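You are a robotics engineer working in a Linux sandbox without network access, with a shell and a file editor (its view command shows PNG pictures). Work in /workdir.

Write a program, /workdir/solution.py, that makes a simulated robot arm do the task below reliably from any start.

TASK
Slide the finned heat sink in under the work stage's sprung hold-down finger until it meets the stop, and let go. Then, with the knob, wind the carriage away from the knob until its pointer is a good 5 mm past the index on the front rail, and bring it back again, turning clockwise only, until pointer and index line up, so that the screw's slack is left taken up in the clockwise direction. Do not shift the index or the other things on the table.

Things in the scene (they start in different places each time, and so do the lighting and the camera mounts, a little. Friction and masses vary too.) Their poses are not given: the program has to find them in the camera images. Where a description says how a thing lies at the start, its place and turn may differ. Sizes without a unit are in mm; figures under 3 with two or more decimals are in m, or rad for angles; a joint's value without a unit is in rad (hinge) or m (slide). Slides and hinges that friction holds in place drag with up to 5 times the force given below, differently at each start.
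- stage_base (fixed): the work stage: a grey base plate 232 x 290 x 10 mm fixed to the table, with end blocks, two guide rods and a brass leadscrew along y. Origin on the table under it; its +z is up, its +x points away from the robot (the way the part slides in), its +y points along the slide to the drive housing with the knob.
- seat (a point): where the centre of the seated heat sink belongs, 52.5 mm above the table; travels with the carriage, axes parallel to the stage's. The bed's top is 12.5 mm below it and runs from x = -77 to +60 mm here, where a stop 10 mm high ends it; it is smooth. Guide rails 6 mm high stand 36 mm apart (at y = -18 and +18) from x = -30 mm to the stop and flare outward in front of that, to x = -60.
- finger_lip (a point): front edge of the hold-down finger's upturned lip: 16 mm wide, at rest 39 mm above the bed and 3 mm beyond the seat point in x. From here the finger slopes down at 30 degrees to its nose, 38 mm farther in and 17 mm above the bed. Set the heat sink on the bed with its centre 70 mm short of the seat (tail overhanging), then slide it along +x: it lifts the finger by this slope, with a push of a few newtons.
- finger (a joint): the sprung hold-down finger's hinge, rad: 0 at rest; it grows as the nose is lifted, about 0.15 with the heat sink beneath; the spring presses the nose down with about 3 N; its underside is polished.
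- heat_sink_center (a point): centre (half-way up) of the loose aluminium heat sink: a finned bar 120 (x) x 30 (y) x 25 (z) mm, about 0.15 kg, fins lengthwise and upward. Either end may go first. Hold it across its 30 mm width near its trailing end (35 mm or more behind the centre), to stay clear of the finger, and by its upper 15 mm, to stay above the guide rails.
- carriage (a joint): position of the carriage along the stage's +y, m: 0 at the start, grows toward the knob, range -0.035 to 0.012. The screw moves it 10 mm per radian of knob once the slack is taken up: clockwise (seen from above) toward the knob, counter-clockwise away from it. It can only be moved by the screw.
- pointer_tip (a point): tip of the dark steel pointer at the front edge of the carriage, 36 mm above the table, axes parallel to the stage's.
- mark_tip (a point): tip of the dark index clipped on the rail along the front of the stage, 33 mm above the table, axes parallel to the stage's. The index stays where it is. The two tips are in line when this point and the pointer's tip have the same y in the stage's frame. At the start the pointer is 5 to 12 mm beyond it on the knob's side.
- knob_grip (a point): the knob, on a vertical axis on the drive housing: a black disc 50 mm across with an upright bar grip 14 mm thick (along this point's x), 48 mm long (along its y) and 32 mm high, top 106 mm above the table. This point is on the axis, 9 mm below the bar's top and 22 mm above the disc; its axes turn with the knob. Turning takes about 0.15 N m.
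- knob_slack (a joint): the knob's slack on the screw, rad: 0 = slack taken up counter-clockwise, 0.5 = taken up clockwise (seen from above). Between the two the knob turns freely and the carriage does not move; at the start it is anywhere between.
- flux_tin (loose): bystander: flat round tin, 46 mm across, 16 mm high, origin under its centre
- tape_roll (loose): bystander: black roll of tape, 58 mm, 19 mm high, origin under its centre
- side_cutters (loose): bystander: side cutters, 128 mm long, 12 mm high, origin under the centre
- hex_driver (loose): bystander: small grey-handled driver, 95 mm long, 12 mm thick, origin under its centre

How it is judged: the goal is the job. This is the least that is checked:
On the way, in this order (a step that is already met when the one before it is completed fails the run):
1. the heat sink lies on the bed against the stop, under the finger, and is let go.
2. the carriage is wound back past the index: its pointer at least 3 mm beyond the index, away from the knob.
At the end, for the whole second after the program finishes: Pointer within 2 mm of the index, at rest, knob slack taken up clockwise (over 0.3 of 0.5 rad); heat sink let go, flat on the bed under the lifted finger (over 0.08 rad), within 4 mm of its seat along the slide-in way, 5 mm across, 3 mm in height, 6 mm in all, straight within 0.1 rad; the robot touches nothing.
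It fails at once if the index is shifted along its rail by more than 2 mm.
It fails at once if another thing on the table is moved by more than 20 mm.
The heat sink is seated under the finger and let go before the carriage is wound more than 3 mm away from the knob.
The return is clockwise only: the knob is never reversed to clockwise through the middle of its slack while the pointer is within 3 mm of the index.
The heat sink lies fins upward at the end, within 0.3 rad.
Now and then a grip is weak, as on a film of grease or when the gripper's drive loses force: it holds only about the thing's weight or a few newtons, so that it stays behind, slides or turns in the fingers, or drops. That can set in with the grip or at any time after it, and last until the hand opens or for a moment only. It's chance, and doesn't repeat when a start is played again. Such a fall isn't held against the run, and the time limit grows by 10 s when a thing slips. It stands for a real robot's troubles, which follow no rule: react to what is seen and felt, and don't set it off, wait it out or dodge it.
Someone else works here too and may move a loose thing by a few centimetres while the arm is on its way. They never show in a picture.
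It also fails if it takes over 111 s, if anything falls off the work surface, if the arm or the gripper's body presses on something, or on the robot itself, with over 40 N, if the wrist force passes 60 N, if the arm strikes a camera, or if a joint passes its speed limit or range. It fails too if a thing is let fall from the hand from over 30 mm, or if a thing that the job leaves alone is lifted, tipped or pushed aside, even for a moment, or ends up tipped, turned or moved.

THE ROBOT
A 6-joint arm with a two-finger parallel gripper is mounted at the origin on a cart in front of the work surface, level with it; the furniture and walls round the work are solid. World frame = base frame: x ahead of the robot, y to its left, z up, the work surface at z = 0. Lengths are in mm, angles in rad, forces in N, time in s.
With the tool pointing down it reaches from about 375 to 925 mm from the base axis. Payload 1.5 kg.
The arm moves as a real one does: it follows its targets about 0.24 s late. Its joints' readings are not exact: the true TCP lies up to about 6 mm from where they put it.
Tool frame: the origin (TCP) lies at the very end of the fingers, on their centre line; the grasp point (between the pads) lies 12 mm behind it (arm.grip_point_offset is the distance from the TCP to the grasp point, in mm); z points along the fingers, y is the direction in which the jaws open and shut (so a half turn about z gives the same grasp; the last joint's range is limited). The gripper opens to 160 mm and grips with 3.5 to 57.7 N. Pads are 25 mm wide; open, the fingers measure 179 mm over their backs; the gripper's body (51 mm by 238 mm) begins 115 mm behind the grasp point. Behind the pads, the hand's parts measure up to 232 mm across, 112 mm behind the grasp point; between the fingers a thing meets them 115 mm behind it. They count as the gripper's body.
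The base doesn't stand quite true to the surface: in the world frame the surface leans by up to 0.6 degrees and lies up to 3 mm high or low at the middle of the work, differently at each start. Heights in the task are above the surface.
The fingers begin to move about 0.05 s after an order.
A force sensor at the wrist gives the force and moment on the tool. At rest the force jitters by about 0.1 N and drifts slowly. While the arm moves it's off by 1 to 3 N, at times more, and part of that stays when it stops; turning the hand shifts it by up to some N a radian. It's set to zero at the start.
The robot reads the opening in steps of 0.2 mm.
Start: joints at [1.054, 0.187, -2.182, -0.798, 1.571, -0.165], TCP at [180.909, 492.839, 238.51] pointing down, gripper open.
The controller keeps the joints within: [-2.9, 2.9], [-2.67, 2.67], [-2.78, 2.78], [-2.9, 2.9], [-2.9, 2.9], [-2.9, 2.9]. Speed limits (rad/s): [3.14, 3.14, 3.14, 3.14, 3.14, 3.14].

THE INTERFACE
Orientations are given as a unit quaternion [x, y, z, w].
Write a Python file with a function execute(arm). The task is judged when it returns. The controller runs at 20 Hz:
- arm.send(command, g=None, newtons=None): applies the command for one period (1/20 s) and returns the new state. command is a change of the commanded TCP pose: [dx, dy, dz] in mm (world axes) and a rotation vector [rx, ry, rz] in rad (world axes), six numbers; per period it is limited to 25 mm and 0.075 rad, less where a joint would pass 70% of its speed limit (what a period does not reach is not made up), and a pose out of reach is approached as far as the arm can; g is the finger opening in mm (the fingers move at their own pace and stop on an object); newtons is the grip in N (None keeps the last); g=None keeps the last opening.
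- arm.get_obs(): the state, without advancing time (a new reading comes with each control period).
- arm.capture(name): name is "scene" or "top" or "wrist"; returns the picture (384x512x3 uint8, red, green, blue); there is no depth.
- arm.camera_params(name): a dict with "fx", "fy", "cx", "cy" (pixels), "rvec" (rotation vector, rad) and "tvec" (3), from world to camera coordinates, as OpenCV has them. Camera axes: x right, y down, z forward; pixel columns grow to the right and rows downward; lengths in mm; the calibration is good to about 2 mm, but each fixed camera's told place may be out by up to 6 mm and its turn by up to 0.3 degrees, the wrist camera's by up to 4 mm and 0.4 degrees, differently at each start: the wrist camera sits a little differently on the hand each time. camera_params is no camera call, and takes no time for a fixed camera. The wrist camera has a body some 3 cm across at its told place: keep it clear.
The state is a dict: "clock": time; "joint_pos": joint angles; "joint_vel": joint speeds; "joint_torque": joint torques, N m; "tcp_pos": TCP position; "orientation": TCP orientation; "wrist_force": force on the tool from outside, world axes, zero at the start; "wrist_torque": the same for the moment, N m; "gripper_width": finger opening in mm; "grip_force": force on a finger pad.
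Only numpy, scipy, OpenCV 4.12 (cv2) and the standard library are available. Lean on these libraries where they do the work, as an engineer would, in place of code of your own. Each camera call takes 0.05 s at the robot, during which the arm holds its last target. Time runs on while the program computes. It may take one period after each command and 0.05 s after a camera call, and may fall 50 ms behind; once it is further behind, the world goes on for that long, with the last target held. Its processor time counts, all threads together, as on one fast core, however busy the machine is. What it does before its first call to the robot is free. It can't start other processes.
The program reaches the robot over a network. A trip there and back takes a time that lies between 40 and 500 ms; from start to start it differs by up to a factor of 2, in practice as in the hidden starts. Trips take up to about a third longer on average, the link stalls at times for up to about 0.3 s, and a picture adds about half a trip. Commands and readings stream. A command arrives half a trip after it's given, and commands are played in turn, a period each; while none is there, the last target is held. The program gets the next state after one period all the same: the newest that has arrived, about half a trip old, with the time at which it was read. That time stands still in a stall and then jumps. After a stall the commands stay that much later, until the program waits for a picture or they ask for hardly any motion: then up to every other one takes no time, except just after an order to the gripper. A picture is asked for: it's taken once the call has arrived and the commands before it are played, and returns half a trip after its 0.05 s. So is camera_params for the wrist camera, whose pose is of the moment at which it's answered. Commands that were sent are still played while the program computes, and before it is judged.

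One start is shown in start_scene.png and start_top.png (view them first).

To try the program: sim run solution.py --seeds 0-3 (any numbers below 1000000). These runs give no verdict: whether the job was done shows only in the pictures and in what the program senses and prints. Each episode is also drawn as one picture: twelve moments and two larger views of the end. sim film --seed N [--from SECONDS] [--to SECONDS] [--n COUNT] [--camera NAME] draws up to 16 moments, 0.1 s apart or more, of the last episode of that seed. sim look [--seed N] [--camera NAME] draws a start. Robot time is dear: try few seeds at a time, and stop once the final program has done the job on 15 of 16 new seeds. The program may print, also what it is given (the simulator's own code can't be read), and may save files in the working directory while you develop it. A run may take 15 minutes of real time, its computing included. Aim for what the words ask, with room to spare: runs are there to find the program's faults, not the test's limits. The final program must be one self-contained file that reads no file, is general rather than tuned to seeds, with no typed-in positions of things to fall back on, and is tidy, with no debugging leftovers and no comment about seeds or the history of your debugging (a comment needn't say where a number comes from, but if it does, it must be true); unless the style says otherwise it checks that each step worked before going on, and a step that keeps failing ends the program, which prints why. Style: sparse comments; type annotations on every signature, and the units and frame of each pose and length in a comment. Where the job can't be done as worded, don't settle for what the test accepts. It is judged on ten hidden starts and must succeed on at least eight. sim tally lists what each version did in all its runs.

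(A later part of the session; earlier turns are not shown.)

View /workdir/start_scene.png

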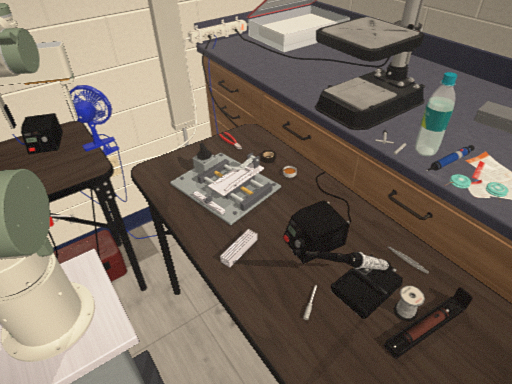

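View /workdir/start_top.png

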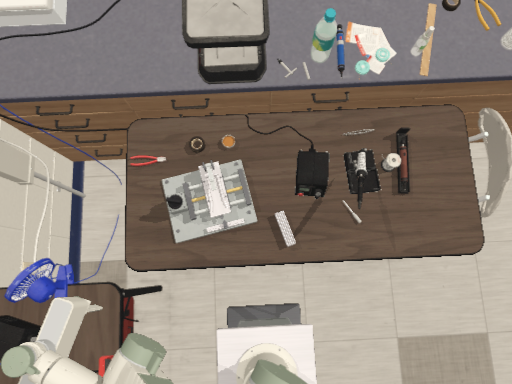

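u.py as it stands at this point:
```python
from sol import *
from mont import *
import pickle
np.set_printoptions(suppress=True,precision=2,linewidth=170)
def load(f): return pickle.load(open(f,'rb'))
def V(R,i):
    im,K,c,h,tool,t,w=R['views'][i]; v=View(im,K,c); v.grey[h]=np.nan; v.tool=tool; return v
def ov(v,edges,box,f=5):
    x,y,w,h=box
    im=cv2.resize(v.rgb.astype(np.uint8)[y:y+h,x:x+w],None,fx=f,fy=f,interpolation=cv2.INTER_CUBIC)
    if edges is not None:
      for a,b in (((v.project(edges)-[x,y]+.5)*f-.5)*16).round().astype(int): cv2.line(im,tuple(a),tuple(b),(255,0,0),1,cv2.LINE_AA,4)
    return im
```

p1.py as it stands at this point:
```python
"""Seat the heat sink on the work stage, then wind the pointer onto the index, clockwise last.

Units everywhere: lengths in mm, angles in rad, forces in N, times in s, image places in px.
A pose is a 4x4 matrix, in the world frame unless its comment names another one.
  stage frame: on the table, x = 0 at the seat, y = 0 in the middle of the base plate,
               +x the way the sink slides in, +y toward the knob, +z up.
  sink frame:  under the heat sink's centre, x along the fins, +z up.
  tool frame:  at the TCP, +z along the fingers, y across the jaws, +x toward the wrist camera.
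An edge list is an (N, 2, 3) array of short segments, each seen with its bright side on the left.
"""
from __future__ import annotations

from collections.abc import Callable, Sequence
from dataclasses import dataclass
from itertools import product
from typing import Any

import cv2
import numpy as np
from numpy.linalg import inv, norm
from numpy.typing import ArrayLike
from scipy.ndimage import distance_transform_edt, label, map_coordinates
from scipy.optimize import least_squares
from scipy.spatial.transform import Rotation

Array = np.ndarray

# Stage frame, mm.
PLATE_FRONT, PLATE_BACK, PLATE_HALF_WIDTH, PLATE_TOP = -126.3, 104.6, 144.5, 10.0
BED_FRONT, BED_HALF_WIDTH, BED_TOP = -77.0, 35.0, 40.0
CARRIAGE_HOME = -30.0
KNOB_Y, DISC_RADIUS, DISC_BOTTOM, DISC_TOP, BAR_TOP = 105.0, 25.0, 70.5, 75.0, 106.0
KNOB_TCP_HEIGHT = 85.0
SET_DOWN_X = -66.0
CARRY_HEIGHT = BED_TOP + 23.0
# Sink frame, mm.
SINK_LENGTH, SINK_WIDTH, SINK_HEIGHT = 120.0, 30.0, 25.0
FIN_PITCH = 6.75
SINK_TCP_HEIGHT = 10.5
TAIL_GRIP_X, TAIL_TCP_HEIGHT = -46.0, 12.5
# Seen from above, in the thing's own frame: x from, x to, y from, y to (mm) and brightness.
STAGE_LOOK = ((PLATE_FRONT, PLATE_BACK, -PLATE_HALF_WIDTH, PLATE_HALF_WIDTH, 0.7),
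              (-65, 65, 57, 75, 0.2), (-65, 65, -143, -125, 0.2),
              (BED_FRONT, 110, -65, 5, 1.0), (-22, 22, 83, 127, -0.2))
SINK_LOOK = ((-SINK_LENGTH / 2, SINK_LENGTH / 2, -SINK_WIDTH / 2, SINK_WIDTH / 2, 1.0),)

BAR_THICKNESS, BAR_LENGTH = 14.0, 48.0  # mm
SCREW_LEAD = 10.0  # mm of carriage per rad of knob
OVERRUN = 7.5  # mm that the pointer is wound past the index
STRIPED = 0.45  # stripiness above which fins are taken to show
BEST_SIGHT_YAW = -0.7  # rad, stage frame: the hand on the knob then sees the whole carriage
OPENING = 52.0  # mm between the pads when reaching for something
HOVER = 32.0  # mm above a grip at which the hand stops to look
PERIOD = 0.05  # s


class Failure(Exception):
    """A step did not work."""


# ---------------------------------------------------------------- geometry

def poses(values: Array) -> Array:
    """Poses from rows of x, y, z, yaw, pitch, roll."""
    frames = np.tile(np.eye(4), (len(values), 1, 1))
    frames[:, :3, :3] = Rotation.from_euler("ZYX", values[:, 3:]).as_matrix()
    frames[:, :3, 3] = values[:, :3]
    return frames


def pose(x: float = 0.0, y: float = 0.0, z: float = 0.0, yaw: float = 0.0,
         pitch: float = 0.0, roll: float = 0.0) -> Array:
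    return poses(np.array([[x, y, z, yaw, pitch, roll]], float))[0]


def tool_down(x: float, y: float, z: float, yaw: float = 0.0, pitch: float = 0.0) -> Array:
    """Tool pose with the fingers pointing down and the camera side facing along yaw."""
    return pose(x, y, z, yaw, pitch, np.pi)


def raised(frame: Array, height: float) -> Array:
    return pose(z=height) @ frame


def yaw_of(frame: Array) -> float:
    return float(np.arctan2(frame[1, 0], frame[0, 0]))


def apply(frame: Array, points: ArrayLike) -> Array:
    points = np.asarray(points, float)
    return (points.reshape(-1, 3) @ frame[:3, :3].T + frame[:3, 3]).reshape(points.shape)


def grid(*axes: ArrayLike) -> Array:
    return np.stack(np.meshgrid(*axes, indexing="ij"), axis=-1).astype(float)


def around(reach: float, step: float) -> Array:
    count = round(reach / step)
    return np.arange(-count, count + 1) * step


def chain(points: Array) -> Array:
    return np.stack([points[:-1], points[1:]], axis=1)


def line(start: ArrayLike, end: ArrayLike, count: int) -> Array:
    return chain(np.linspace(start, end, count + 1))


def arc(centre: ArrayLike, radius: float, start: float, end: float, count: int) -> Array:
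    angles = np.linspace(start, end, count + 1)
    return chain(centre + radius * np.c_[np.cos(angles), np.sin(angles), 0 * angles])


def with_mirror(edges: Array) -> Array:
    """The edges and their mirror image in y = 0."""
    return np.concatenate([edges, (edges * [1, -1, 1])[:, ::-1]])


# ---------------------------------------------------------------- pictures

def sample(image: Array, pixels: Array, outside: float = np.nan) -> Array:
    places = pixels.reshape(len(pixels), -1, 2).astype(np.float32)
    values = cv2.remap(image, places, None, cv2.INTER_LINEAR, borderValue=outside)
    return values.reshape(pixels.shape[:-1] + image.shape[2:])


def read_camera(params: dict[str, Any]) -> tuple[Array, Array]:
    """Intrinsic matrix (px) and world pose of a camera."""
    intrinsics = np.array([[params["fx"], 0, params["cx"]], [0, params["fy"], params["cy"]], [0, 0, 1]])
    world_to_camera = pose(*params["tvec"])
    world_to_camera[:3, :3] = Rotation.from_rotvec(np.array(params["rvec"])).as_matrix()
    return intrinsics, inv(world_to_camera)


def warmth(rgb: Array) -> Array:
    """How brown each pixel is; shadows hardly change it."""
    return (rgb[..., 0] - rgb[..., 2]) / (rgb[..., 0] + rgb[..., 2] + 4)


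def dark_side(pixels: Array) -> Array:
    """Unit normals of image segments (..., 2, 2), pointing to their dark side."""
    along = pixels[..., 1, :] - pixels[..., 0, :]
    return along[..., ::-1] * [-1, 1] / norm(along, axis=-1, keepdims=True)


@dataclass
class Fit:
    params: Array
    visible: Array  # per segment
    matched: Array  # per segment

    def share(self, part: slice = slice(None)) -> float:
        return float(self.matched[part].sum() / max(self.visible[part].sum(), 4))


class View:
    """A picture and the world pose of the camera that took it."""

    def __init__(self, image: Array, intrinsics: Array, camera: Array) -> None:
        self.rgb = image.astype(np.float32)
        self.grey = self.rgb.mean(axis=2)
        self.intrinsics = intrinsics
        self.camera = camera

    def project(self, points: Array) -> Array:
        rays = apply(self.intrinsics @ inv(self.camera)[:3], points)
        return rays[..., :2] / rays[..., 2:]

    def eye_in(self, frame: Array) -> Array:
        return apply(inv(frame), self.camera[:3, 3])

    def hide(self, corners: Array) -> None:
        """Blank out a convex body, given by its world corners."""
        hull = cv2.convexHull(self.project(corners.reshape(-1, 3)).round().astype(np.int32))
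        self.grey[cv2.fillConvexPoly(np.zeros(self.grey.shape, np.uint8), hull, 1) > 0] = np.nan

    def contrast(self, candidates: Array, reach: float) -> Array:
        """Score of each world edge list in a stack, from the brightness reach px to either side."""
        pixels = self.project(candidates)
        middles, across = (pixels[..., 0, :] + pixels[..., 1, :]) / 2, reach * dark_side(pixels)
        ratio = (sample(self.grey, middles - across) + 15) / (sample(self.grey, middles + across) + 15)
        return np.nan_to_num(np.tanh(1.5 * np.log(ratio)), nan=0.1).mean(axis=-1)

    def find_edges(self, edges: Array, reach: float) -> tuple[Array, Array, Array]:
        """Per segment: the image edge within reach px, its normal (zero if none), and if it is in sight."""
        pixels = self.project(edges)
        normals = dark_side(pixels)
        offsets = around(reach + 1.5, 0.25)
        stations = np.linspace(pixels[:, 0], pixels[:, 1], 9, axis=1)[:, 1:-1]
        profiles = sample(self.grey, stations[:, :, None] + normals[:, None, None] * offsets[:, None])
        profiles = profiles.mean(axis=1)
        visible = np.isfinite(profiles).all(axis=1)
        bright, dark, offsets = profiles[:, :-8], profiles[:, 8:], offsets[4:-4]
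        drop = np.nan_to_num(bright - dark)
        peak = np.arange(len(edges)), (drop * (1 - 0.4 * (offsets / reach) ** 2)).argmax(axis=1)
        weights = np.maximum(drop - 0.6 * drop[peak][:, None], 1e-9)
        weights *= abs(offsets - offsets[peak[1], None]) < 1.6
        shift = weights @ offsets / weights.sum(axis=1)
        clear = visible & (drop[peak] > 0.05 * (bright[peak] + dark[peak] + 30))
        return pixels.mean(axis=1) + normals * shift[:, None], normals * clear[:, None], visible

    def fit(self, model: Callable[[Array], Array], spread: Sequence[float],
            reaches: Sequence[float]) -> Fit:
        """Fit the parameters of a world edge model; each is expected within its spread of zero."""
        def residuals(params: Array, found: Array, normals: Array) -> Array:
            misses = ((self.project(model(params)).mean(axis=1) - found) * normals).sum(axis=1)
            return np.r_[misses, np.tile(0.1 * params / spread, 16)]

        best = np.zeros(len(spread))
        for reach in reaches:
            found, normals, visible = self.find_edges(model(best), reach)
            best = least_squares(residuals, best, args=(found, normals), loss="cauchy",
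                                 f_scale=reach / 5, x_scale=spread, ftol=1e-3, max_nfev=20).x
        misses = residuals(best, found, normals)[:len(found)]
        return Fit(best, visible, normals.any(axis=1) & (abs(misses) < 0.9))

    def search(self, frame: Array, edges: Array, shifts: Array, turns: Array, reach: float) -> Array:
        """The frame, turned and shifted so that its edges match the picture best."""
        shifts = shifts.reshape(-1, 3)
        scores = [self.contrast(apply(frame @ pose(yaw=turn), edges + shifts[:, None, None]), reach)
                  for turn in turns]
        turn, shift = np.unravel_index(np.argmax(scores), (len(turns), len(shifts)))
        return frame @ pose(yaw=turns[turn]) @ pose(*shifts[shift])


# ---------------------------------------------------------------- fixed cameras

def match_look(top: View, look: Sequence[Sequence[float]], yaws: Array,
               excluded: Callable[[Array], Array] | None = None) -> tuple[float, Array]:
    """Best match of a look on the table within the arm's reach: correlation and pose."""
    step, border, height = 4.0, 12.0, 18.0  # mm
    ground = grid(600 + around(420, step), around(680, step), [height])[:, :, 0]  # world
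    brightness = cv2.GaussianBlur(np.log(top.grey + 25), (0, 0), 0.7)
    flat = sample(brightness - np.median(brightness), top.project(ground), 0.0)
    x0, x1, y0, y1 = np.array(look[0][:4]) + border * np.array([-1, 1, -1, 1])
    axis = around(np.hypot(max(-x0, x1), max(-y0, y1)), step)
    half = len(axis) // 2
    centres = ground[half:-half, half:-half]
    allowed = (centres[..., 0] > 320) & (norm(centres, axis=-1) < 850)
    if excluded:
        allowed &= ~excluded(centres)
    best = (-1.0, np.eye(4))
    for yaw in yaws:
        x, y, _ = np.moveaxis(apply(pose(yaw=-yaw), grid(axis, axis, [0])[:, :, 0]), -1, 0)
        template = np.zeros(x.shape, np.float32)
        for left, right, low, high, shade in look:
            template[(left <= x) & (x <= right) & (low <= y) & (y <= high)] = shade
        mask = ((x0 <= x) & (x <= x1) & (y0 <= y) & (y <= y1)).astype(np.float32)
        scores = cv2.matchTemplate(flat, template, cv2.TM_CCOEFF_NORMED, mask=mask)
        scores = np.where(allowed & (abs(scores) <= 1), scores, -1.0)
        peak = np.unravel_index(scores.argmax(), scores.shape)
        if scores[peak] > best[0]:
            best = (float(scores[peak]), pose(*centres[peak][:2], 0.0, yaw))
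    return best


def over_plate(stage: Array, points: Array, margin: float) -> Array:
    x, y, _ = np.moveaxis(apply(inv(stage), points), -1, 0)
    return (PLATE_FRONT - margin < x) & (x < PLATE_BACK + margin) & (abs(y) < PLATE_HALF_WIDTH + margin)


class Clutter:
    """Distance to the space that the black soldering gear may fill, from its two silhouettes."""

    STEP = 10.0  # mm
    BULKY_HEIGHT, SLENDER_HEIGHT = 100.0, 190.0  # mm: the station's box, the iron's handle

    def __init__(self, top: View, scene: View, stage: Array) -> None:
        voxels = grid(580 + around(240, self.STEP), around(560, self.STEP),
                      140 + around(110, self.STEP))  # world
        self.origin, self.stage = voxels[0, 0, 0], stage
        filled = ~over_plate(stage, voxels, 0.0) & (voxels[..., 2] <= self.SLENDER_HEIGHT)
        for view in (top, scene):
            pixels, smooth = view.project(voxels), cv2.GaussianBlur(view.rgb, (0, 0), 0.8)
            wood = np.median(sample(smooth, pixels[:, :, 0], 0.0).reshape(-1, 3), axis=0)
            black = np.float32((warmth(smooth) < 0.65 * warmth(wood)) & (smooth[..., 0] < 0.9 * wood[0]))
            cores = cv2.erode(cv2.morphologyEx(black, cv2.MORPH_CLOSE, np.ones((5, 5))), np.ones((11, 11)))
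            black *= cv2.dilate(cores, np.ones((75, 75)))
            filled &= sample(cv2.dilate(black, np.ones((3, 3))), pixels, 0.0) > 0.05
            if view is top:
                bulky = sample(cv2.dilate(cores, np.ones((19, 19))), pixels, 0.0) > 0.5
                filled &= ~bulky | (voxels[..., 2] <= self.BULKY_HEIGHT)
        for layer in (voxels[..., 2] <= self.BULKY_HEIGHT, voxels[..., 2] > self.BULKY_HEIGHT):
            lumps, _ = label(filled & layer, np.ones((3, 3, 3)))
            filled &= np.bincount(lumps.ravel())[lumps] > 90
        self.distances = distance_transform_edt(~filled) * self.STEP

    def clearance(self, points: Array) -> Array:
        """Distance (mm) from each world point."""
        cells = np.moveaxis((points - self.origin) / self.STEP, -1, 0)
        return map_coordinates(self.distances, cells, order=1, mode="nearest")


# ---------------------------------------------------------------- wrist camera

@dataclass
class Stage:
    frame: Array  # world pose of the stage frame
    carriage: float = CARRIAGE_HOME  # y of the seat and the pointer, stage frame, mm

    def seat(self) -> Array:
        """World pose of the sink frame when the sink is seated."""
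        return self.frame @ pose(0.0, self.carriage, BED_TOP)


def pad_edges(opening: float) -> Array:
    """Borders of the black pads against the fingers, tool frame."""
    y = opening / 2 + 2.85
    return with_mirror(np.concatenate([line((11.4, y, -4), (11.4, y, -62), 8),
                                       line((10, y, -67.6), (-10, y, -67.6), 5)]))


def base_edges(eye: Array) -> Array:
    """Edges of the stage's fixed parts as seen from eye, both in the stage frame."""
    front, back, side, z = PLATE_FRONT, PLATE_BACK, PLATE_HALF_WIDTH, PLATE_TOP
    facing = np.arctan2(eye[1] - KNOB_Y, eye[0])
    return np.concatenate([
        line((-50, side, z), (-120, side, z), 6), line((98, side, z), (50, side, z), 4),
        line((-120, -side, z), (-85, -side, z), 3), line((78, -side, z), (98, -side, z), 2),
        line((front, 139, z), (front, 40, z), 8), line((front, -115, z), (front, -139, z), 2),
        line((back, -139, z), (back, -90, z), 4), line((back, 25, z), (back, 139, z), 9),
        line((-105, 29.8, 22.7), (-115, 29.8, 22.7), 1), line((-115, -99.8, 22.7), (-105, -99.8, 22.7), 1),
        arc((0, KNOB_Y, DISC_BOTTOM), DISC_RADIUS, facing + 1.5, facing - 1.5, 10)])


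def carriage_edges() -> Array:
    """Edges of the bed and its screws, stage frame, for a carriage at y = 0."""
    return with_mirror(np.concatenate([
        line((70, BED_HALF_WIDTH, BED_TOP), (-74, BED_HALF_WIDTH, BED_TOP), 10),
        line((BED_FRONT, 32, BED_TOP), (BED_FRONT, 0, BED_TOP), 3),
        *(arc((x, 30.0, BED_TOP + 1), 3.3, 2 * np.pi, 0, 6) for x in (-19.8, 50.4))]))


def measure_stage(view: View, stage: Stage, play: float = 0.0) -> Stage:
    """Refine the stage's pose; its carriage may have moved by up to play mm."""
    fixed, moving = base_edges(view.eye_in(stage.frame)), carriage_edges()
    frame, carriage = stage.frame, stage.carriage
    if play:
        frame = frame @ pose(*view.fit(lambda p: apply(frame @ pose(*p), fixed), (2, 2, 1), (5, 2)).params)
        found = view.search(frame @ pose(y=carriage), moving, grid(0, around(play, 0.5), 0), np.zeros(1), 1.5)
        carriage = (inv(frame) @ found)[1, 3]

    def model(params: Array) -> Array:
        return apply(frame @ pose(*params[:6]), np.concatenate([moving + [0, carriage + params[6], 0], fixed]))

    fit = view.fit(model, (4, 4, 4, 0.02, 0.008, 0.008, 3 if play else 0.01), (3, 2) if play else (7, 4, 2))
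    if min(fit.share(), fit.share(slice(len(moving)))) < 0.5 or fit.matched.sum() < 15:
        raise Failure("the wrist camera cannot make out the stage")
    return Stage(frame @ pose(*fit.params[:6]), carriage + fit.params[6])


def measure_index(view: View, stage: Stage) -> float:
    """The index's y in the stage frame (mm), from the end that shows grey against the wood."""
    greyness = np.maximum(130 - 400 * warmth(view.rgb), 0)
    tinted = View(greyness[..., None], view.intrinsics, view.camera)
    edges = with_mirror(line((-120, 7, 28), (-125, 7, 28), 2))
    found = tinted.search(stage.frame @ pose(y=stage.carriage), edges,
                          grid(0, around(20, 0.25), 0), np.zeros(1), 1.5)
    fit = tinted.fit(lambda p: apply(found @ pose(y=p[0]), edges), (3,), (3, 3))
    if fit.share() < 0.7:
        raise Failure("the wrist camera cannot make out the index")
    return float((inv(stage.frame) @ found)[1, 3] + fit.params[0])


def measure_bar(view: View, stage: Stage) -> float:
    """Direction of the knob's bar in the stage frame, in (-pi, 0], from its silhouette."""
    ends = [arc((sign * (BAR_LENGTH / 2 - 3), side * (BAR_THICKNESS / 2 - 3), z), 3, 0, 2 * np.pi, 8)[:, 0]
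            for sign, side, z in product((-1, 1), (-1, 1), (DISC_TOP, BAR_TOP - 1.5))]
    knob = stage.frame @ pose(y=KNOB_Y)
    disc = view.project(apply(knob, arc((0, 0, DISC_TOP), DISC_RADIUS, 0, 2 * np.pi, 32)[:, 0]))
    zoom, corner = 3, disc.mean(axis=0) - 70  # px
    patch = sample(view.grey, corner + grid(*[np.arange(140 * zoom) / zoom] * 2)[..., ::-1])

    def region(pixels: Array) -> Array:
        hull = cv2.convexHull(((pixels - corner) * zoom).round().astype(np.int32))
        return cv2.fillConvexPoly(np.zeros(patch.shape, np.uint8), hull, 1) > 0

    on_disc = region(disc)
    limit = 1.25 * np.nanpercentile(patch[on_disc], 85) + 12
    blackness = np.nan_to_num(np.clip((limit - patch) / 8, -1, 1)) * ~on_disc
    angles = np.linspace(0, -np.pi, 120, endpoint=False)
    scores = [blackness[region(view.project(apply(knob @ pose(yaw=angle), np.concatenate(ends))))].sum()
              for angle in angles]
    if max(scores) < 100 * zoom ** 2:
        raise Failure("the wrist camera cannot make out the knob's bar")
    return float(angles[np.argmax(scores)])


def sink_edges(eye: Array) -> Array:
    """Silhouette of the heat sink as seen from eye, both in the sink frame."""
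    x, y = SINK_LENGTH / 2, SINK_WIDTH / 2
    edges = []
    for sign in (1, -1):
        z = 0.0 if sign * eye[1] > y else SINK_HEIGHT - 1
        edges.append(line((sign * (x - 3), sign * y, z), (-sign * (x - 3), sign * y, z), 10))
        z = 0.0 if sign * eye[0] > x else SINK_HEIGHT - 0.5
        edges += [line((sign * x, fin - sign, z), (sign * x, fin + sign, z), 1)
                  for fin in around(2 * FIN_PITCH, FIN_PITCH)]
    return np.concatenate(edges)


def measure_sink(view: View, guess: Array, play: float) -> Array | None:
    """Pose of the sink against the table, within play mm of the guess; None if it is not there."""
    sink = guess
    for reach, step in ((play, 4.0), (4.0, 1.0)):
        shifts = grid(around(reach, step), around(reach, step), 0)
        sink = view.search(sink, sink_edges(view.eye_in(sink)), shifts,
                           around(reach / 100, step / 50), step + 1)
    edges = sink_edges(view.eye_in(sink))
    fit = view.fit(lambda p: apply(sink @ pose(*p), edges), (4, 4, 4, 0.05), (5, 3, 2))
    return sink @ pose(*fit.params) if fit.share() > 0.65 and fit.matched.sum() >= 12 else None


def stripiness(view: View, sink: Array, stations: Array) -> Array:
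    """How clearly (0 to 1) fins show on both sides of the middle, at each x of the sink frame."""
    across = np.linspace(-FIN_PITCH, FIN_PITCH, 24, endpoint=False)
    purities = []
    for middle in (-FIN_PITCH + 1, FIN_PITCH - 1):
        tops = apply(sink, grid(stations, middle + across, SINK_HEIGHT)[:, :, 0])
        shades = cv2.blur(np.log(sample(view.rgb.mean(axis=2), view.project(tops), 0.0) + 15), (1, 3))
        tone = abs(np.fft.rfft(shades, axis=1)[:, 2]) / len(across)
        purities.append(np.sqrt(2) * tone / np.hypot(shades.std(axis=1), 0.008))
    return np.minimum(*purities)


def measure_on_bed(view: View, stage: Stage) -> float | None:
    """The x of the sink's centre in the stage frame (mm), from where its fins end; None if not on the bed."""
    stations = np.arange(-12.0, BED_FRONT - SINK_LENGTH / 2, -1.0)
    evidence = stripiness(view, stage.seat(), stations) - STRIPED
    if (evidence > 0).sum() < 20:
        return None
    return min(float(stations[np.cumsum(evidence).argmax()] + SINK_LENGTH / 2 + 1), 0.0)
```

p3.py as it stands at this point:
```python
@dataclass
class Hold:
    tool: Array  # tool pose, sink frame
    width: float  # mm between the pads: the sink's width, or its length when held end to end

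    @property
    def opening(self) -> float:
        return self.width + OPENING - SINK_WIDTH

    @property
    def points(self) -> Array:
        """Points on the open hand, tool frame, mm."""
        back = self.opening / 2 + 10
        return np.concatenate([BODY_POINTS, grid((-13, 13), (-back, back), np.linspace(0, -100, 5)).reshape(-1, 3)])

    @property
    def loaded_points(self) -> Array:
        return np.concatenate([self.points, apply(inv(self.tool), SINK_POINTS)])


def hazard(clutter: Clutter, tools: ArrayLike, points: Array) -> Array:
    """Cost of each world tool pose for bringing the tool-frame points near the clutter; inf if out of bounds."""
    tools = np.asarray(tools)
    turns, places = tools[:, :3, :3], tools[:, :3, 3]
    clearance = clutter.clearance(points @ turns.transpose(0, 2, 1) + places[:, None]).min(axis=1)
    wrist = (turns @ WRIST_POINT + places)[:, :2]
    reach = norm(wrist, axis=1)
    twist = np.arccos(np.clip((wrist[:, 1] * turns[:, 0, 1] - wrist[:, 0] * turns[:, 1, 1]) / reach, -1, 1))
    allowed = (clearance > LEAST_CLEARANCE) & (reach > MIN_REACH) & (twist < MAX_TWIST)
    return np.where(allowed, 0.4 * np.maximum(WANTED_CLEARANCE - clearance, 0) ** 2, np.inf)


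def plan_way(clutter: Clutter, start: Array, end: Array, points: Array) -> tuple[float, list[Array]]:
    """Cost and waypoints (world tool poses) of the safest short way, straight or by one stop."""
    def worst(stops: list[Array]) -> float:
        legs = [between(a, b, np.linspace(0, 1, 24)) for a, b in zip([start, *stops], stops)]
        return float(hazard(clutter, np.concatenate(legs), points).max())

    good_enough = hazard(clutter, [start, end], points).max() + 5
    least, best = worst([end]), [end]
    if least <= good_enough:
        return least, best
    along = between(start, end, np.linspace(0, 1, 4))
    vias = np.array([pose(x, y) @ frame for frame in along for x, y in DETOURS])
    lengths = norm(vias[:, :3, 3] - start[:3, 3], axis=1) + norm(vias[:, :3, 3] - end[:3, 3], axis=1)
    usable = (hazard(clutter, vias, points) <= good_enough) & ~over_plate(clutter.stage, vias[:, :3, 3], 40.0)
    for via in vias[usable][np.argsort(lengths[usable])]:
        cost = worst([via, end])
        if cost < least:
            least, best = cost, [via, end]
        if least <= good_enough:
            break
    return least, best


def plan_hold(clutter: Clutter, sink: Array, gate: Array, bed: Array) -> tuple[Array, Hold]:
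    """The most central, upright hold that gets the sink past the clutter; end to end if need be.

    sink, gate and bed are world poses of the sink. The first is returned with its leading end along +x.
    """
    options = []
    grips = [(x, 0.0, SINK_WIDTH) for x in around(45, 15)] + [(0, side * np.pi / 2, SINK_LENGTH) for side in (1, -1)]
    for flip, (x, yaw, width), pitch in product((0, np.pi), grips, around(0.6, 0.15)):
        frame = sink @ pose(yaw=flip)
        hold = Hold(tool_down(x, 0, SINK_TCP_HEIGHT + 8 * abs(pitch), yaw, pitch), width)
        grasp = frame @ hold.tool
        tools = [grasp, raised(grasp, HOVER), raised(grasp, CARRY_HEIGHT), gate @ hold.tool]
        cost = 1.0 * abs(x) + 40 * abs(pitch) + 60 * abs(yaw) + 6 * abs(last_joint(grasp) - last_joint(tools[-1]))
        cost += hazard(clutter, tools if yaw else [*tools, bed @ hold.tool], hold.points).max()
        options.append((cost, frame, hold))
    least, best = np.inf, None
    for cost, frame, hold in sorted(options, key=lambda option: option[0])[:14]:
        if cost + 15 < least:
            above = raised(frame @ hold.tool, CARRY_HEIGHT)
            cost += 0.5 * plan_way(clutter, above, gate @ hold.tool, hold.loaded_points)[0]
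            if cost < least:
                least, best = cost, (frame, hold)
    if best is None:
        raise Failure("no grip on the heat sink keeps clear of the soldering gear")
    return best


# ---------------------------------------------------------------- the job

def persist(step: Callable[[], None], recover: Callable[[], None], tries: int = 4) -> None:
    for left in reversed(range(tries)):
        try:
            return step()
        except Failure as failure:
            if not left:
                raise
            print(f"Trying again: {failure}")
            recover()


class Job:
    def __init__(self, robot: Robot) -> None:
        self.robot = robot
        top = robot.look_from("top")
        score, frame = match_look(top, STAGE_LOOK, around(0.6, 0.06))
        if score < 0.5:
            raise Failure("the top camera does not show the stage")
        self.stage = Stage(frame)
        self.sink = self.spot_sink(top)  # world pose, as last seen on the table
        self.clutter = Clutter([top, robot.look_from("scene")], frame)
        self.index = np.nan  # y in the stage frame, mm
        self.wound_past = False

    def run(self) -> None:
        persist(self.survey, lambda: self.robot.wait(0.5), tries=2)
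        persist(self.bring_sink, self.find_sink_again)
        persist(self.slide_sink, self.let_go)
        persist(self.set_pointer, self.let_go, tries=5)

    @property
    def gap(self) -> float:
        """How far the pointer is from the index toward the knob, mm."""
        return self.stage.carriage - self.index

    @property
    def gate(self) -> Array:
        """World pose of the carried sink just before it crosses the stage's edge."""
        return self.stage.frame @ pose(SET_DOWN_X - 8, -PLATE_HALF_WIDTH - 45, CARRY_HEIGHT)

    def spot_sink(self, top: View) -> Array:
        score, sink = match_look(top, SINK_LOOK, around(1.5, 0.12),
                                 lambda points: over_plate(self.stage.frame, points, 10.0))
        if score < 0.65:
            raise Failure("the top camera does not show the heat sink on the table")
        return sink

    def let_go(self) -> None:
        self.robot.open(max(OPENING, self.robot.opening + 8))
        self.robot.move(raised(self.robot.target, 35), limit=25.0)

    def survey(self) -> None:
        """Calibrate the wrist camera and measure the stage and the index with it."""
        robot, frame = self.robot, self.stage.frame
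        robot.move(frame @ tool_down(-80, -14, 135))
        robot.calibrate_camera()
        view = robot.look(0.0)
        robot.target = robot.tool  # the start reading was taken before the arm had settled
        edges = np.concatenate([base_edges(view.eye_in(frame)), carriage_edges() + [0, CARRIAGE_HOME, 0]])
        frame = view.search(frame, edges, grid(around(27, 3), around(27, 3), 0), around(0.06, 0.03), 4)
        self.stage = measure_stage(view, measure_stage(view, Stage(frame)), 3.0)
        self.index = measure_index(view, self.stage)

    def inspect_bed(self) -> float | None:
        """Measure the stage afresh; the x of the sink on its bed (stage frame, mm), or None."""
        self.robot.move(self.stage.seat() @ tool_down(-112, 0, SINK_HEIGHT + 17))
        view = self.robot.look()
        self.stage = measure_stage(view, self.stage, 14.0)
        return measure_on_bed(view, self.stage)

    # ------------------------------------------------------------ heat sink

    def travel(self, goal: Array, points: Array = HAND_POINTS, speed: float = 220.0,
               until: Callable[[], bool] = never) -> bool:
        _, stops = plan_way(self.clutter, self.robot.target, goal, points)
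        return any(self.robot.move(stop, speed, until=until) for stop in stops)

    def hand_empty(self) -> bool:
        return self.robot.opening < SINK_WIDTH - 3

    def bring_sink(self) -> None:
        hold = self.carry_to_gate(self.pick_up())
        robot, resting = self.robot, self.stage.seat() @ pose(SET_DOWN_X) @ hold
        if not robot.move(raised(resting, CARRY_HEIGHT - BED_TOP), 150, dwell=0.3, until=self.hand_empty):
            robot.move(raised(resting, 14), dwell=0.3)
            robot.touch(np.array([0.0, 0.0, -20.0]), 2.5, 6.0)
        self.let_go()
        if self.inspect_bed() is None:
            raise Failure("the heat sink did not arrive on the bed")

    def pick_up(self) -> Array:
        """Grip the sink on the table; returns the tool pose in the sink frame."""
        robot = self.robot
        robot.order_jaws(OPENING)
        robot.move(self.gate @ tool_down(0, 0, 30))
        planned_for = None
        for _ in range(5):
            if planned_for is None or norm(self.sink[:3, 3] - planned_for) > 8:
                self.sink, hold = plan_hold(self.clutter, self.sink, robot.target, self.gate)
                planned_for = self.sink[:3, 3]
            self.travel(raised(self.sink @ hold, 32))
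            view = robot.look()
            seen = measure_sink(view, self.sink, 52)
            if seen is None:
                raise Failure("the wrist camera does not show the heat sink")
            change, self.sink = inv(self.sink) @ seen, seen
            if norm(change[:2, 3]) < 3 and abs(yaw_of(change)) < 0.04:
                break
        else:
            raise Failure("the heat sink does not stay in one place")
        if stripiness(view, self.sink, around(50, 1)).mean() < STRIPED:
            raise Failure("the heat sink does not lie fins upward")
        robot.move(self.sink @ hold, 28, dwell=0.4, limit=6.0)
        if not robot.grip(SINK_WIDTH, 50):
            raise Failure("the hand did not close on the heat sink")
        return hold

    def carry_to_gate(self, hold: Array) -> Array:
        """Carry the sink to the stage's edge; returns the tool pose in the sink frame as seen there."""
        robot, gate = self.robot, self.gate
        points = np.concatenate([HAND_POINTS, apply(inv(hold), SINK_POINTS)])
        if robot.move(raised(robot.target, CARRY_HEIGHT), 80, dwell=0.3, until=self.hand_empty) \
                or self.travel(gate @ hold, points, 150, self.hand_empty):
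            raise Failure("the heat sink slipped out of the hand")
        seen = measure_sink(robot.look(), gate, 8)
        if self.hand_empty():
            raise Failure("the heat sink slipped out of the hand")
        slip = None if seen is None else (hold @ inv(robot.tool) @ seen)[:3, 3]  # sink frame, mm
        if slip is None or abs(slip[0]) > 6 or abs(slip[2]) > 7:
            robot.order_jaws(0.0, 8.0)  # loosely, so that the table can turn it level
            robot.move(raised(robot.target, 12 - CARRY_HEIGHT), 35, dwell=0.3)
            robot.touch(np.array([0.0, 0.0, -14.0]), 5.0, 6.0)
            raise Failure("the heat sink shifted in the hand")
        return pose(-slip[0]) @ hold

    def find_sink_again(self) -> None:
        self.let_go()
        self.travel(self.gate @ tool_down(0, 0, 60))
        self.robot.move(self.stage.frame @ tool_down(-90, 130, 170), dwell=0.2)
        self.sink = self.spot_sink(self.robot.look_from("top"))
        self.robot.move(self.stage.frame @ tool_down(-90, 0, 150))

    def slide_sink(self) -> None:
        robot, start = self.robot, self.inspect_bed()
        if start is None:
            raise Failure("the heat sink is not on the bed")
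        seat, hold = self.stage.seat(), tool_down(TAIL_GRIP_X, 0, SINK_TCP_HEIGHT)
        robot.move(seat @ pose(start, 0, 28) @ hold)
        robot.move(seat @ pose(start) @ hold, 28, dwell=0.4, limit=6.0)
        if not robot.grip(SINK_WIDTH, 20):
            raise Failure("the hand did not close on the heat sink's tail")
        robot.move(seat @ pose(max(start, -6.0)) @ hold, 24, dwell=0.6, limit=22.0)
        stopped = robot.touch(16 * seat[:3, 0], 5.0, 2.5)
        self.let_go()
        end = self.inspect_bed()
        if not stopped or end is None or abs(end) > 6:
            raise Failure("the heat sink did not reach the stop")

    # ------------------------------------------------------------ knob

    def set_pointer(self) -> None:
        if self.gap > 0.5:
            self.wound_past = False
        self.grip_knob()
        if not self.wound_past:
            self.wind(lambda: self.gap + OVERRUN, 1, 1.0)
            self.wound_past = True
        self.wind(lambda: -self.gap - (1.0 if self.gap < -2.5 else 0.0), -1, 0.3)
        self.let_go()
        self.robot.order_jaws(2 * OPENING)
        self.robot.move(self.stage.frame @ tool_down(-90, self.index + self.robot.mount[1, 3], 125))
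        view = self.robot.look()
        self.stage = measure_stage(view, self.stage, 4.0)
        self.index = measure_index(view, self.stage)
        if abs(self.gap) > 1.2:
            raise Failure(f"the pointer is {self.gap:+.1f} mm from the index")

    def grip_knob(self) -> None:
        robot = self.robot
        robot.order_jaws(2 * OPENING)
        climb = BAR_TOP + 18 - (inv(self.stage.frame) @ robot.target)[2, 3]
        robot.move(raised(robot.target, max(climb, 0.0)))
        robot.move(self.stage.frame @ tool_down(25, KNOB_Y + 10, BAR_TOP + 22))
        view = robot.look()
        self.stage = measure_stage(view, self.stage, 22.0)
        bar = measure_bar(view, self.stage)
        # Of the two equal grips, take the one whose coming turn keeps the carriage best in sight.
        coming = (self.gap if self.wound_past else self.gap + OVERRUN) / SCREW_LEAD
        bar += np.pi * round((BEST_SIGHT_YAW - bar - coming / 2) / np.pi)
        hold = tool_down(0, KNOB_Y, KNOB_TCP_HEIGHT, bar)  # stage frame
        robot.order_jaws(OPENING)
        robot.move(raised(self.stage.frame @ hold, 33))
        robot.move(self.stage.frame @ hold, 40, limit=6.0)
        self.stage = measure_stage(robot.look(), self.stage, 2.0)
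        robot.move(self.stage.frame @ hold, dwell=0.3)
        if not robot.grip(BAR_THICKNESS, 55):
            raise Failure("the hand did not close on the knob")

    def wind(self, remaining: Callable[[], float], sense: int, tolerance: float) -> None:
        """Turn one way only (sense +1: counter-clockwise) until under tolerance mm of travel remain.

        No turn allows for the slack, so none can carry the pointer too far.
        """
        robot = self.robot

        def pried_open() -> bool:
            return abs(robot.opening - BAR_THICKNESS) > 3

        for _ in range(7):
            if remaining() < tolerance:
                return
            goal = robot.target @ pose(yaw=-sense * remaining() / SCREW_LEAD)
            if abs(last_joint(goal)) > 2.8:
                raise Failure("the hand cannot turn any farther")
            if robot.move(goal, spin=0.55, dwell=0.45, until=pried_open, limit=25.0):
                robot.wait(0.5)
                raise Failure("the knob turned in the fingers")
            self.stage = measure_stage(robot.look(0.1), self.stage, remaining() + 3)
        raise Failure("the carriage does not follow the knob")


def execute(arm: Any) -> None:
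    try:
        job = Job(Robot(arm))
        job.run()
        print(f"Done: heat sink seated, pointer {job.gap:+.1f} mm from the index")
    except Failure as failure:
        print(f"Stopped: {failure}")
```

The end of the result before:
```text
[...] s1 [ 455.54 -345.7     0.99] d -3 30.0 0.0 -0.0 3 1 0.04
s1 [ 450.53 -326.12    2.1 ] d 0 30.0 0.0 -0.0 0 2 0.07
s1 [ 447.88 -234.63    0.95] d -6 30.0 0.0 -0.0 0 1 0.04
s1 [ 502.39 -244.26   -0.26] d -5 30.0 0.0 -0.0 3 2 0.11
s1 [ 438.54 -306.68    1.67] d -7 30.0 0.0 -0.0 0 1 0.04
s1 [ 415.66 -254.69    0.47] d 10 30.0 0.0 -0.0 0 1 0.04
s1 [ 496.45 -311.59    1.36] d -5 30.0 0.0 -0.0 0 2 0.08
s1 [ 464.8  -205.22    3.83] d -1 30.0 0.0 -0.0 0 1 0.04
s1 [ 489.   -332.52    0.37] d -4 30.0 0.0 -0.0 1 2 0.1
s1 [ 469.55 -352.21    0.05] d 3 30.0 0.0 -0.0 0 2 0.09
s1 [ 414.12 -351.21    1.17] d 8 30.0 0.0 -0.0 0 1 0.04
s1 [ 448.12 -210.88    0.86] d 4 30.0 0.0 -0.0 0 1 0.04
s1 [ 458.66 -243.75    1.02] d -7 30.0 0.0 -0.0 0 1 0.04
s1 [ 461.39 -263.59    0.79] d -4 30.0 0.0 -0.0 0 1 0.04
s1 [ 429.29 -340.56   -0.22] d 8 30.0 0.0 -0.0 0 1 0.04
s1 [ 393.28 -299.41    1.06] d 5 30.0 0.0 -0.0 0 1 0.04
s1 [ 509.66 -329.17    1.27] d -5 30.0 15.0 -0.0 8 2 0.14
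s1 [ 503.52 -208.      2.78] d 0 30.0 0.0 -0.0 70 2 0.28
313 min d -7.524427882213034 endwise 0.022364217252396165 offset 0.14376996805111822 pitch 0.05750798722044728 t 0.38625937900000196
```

```bash
cd /workdir; cat > th.py <<'E'
from u import *
ims=[]
for i in [1,2,3,4,5,6]+list(range(10,34)):
    im=cv2.imread(f'pics/look_{i}.png')[...,::-1].copy(); sm=cv2.GaussianBlur(np.float32(im),(0,0),.8)
    wood=np.median(sm[130:260,130:420].reshape(-1,3),axis=0)
    a=(warmth(sm)<.65*warmth(wood))&(sm[...,0]<.9*wood[0])
    b=((sm[...,0]-sm[...,2])<.55*(wood[0]-wood[2]))&(sm[...,0]<.95*wood[0])&(warmth(sm)<.8*warmth(wood))
    o=im.copy(); o[b]=(255,0,0); o[a]=(0,255,0)
    ims.append(np.hstack([np.clip(im[175:235,335:385]*1.7,0,255).astype(np.uint8),o[175:235,335:385]]))
mont(ims,5,3.6)
E
python3 th.py
```

View /workdir/m.png

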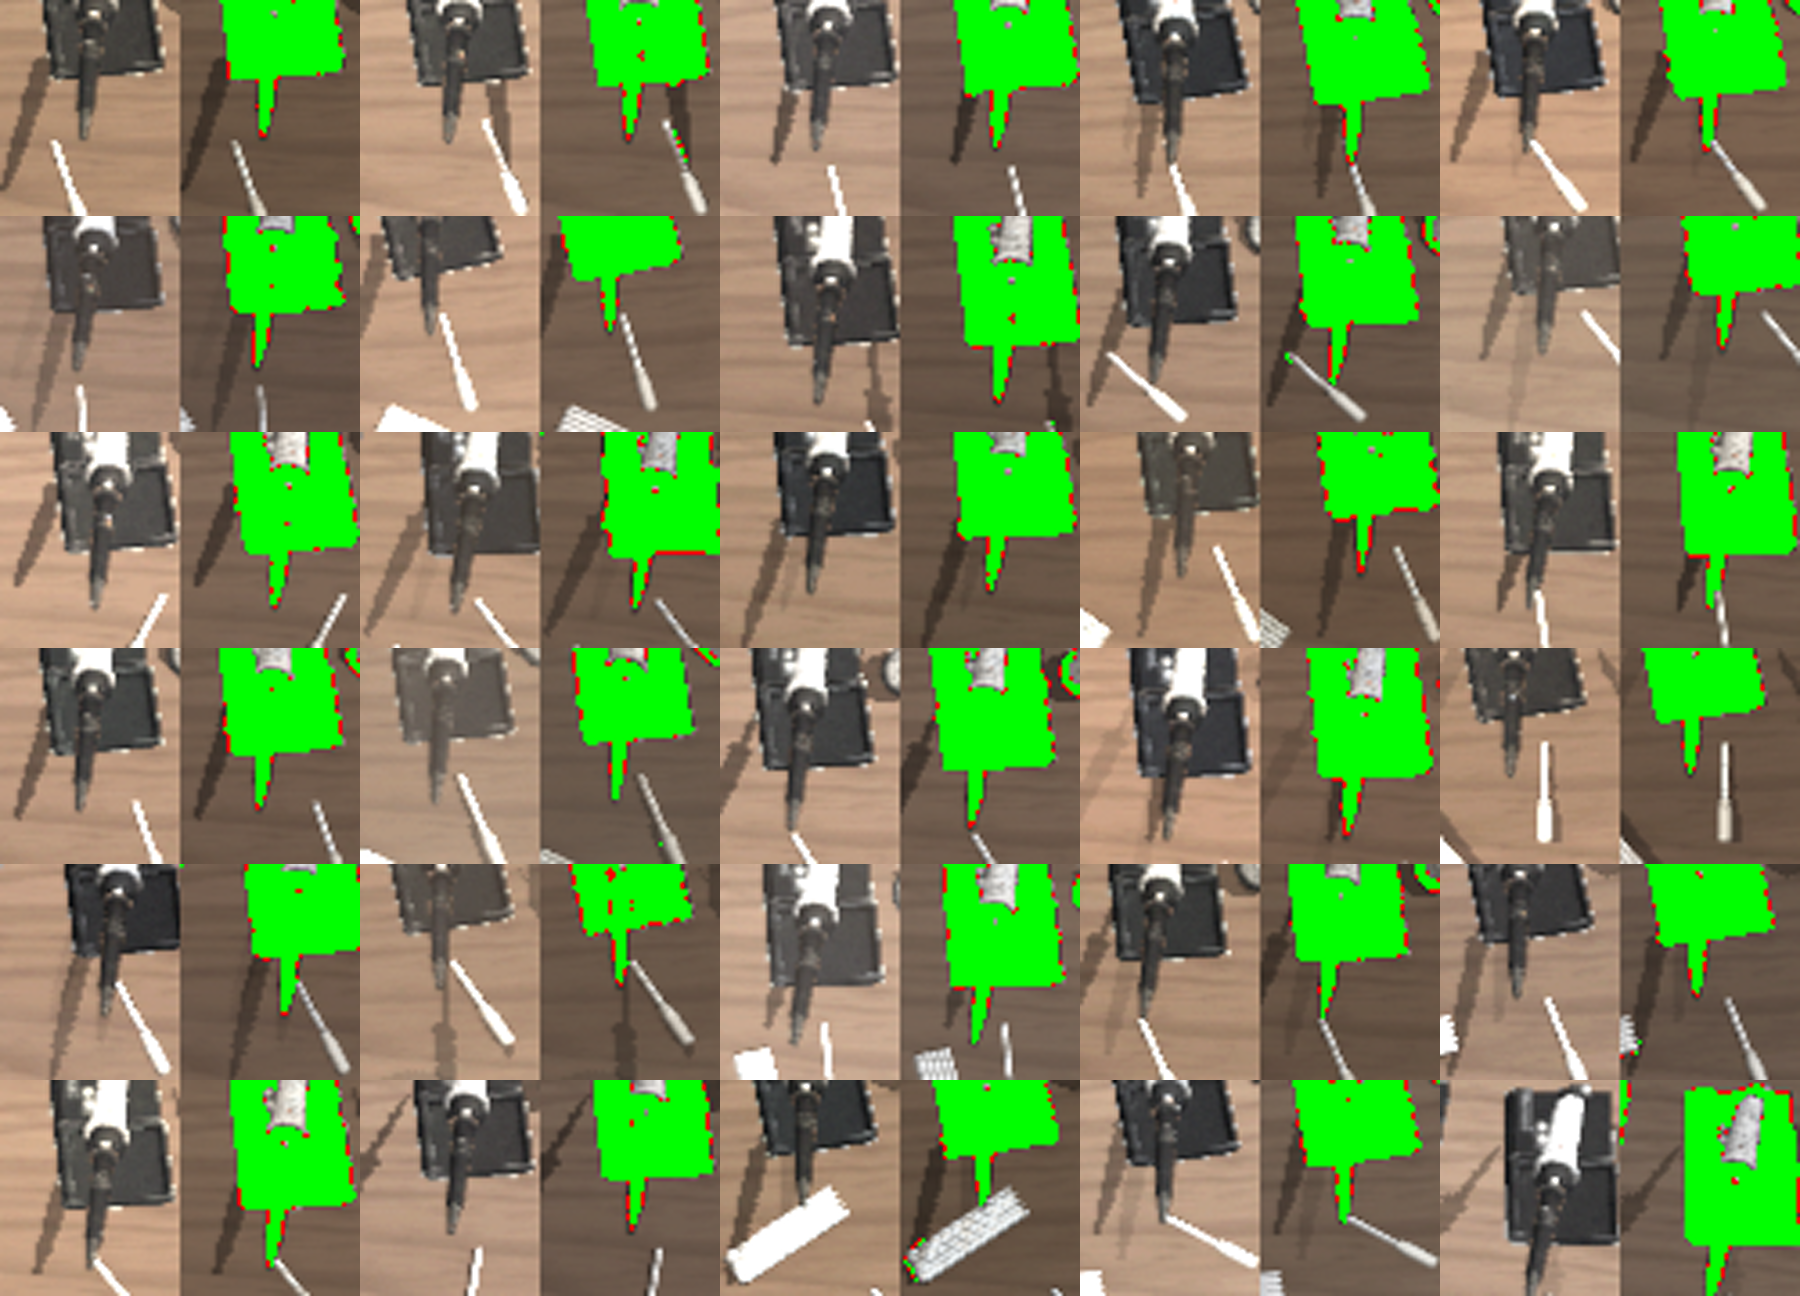

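```bash
cd /workdir; python3 - <<'E'
s=open('p1.py').read()
a=s.index("            cores = cv2.erode("); b=s.index("        self.distances =")
s=s[:a]+'''            if view is top:
                cores = cv2.erode(cv2.morphologyEx(black, cv2.MORPH_CLOSE, np.ones((5, 5))), np.ones((11, 11)))
                lumps, _ = label(cv2.dilate(black, np.ones((3, 3))) * cv2.dilate(cores, np.ones((65, 65))))
                black *= np.isin(lumps, lumps[(cores > 0) & (lumps > 0)])
                bulky = sample(cv2.dilate(cores, np.ones((19, 19))), pixels, 0.0) > 0.5
                filled &= ~bulky | (voxels[..., 2] <= self.BULKY_HEIGHT)
            filled &= sample(cv2.dilate(black, np.ones((3, 3))), pixels, 0.0) > 0.05
'''+s[b:]
open('p1.py','w').write(s)
E
cat p1.py p2.py p3.py | sed 's/points: Array = HAND_POINTS/points: Array = None/' > sol.py; OMP_NUM_THREADS=1 python3 tp.py | tail -70
```

```text
s31 [13.51  7.24  1.18  4.77 13.78 27.27 35.9  28.95 17.12  4.38] 36 1
s31 [ 509.   -329.      2.07] d 11 30.0 45.0 0.15 70 1 0.03
s31 [ 537.92 -175.1     1.72] d 12 30.0 -45.0 -0.0 76 1 0.04
s31 [ 453.82 -219.13    3.84] d 7 30.0 0.0 0.6 50 2 0.2
s31 [ 532.29 -345.45    0.89] d 11 30.0 -45.0 -0.0 24 2 0.2
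s31 [ 510.41 -353.66    3.58] d 9 30.0 0.0 0.3 68 2 0.38
s31 [ 468.1  -323.09   -0.25] d 13 30.0 0.0 -0.15 1 1 0.04
s26 [ 6.22  7.59  4.88 11.32 24.6  38.23 33.06 23.73 13.18  4.38] 45 2
s26 none [ 509.   -329.      2.07]
s26 none [ 529.22 -313.54    2.67]
s26 none [ 509.7  -176.41    2.37]
s26 none [ 535.19 -335.74    1.02]
s26 none [ 487.58 -358.18    1.86]
s20 [ 2.35  0.11  1.18  4.6  13.78 27.27 35.9  26.84 16.75  4.38] 43 1
s20 [ 510.  -212.     0.9] d 10 30.0 -15.0 -0.0 18 2 0.08
s20 [ 509.   -329.      2.07] d 15 30.0 30.0 0.3 27 2 0.08
s20 none [ 535.44 -337.89    1.85]
s1 [13.26  7.59 11.    7.76 13.78 27.27 35.9  26.84 16.75  4.38] 140 0
s1 [ 509.   -329.      2.07] d 29 30.0 45.0 0.3 2 2 0.09
s1 [ 432.96 -246.99    3.62] d 12 30.0 0.0 -0.15 1 2 0.12
s1 [ 448.01 -335.49    1.42] d 13 30.0 0.0 -0.3 31 2 0.46
s1 [ 485.12 -215.06    0.24] d 11 30.0 0.0 -0.45 9 2 0.1
s1 none [ 540.54 -212.23    1.58]
s1 [ 415.66 -254.69    0.47] d 14 30.0 0.0 -0.0 0 2 0.12
310 min d 7.258910234756042 endwise 0.02903225806451613 offset 0.25806451612903225 pitch 0.6193548387096774 t 0.8883972920000005
```

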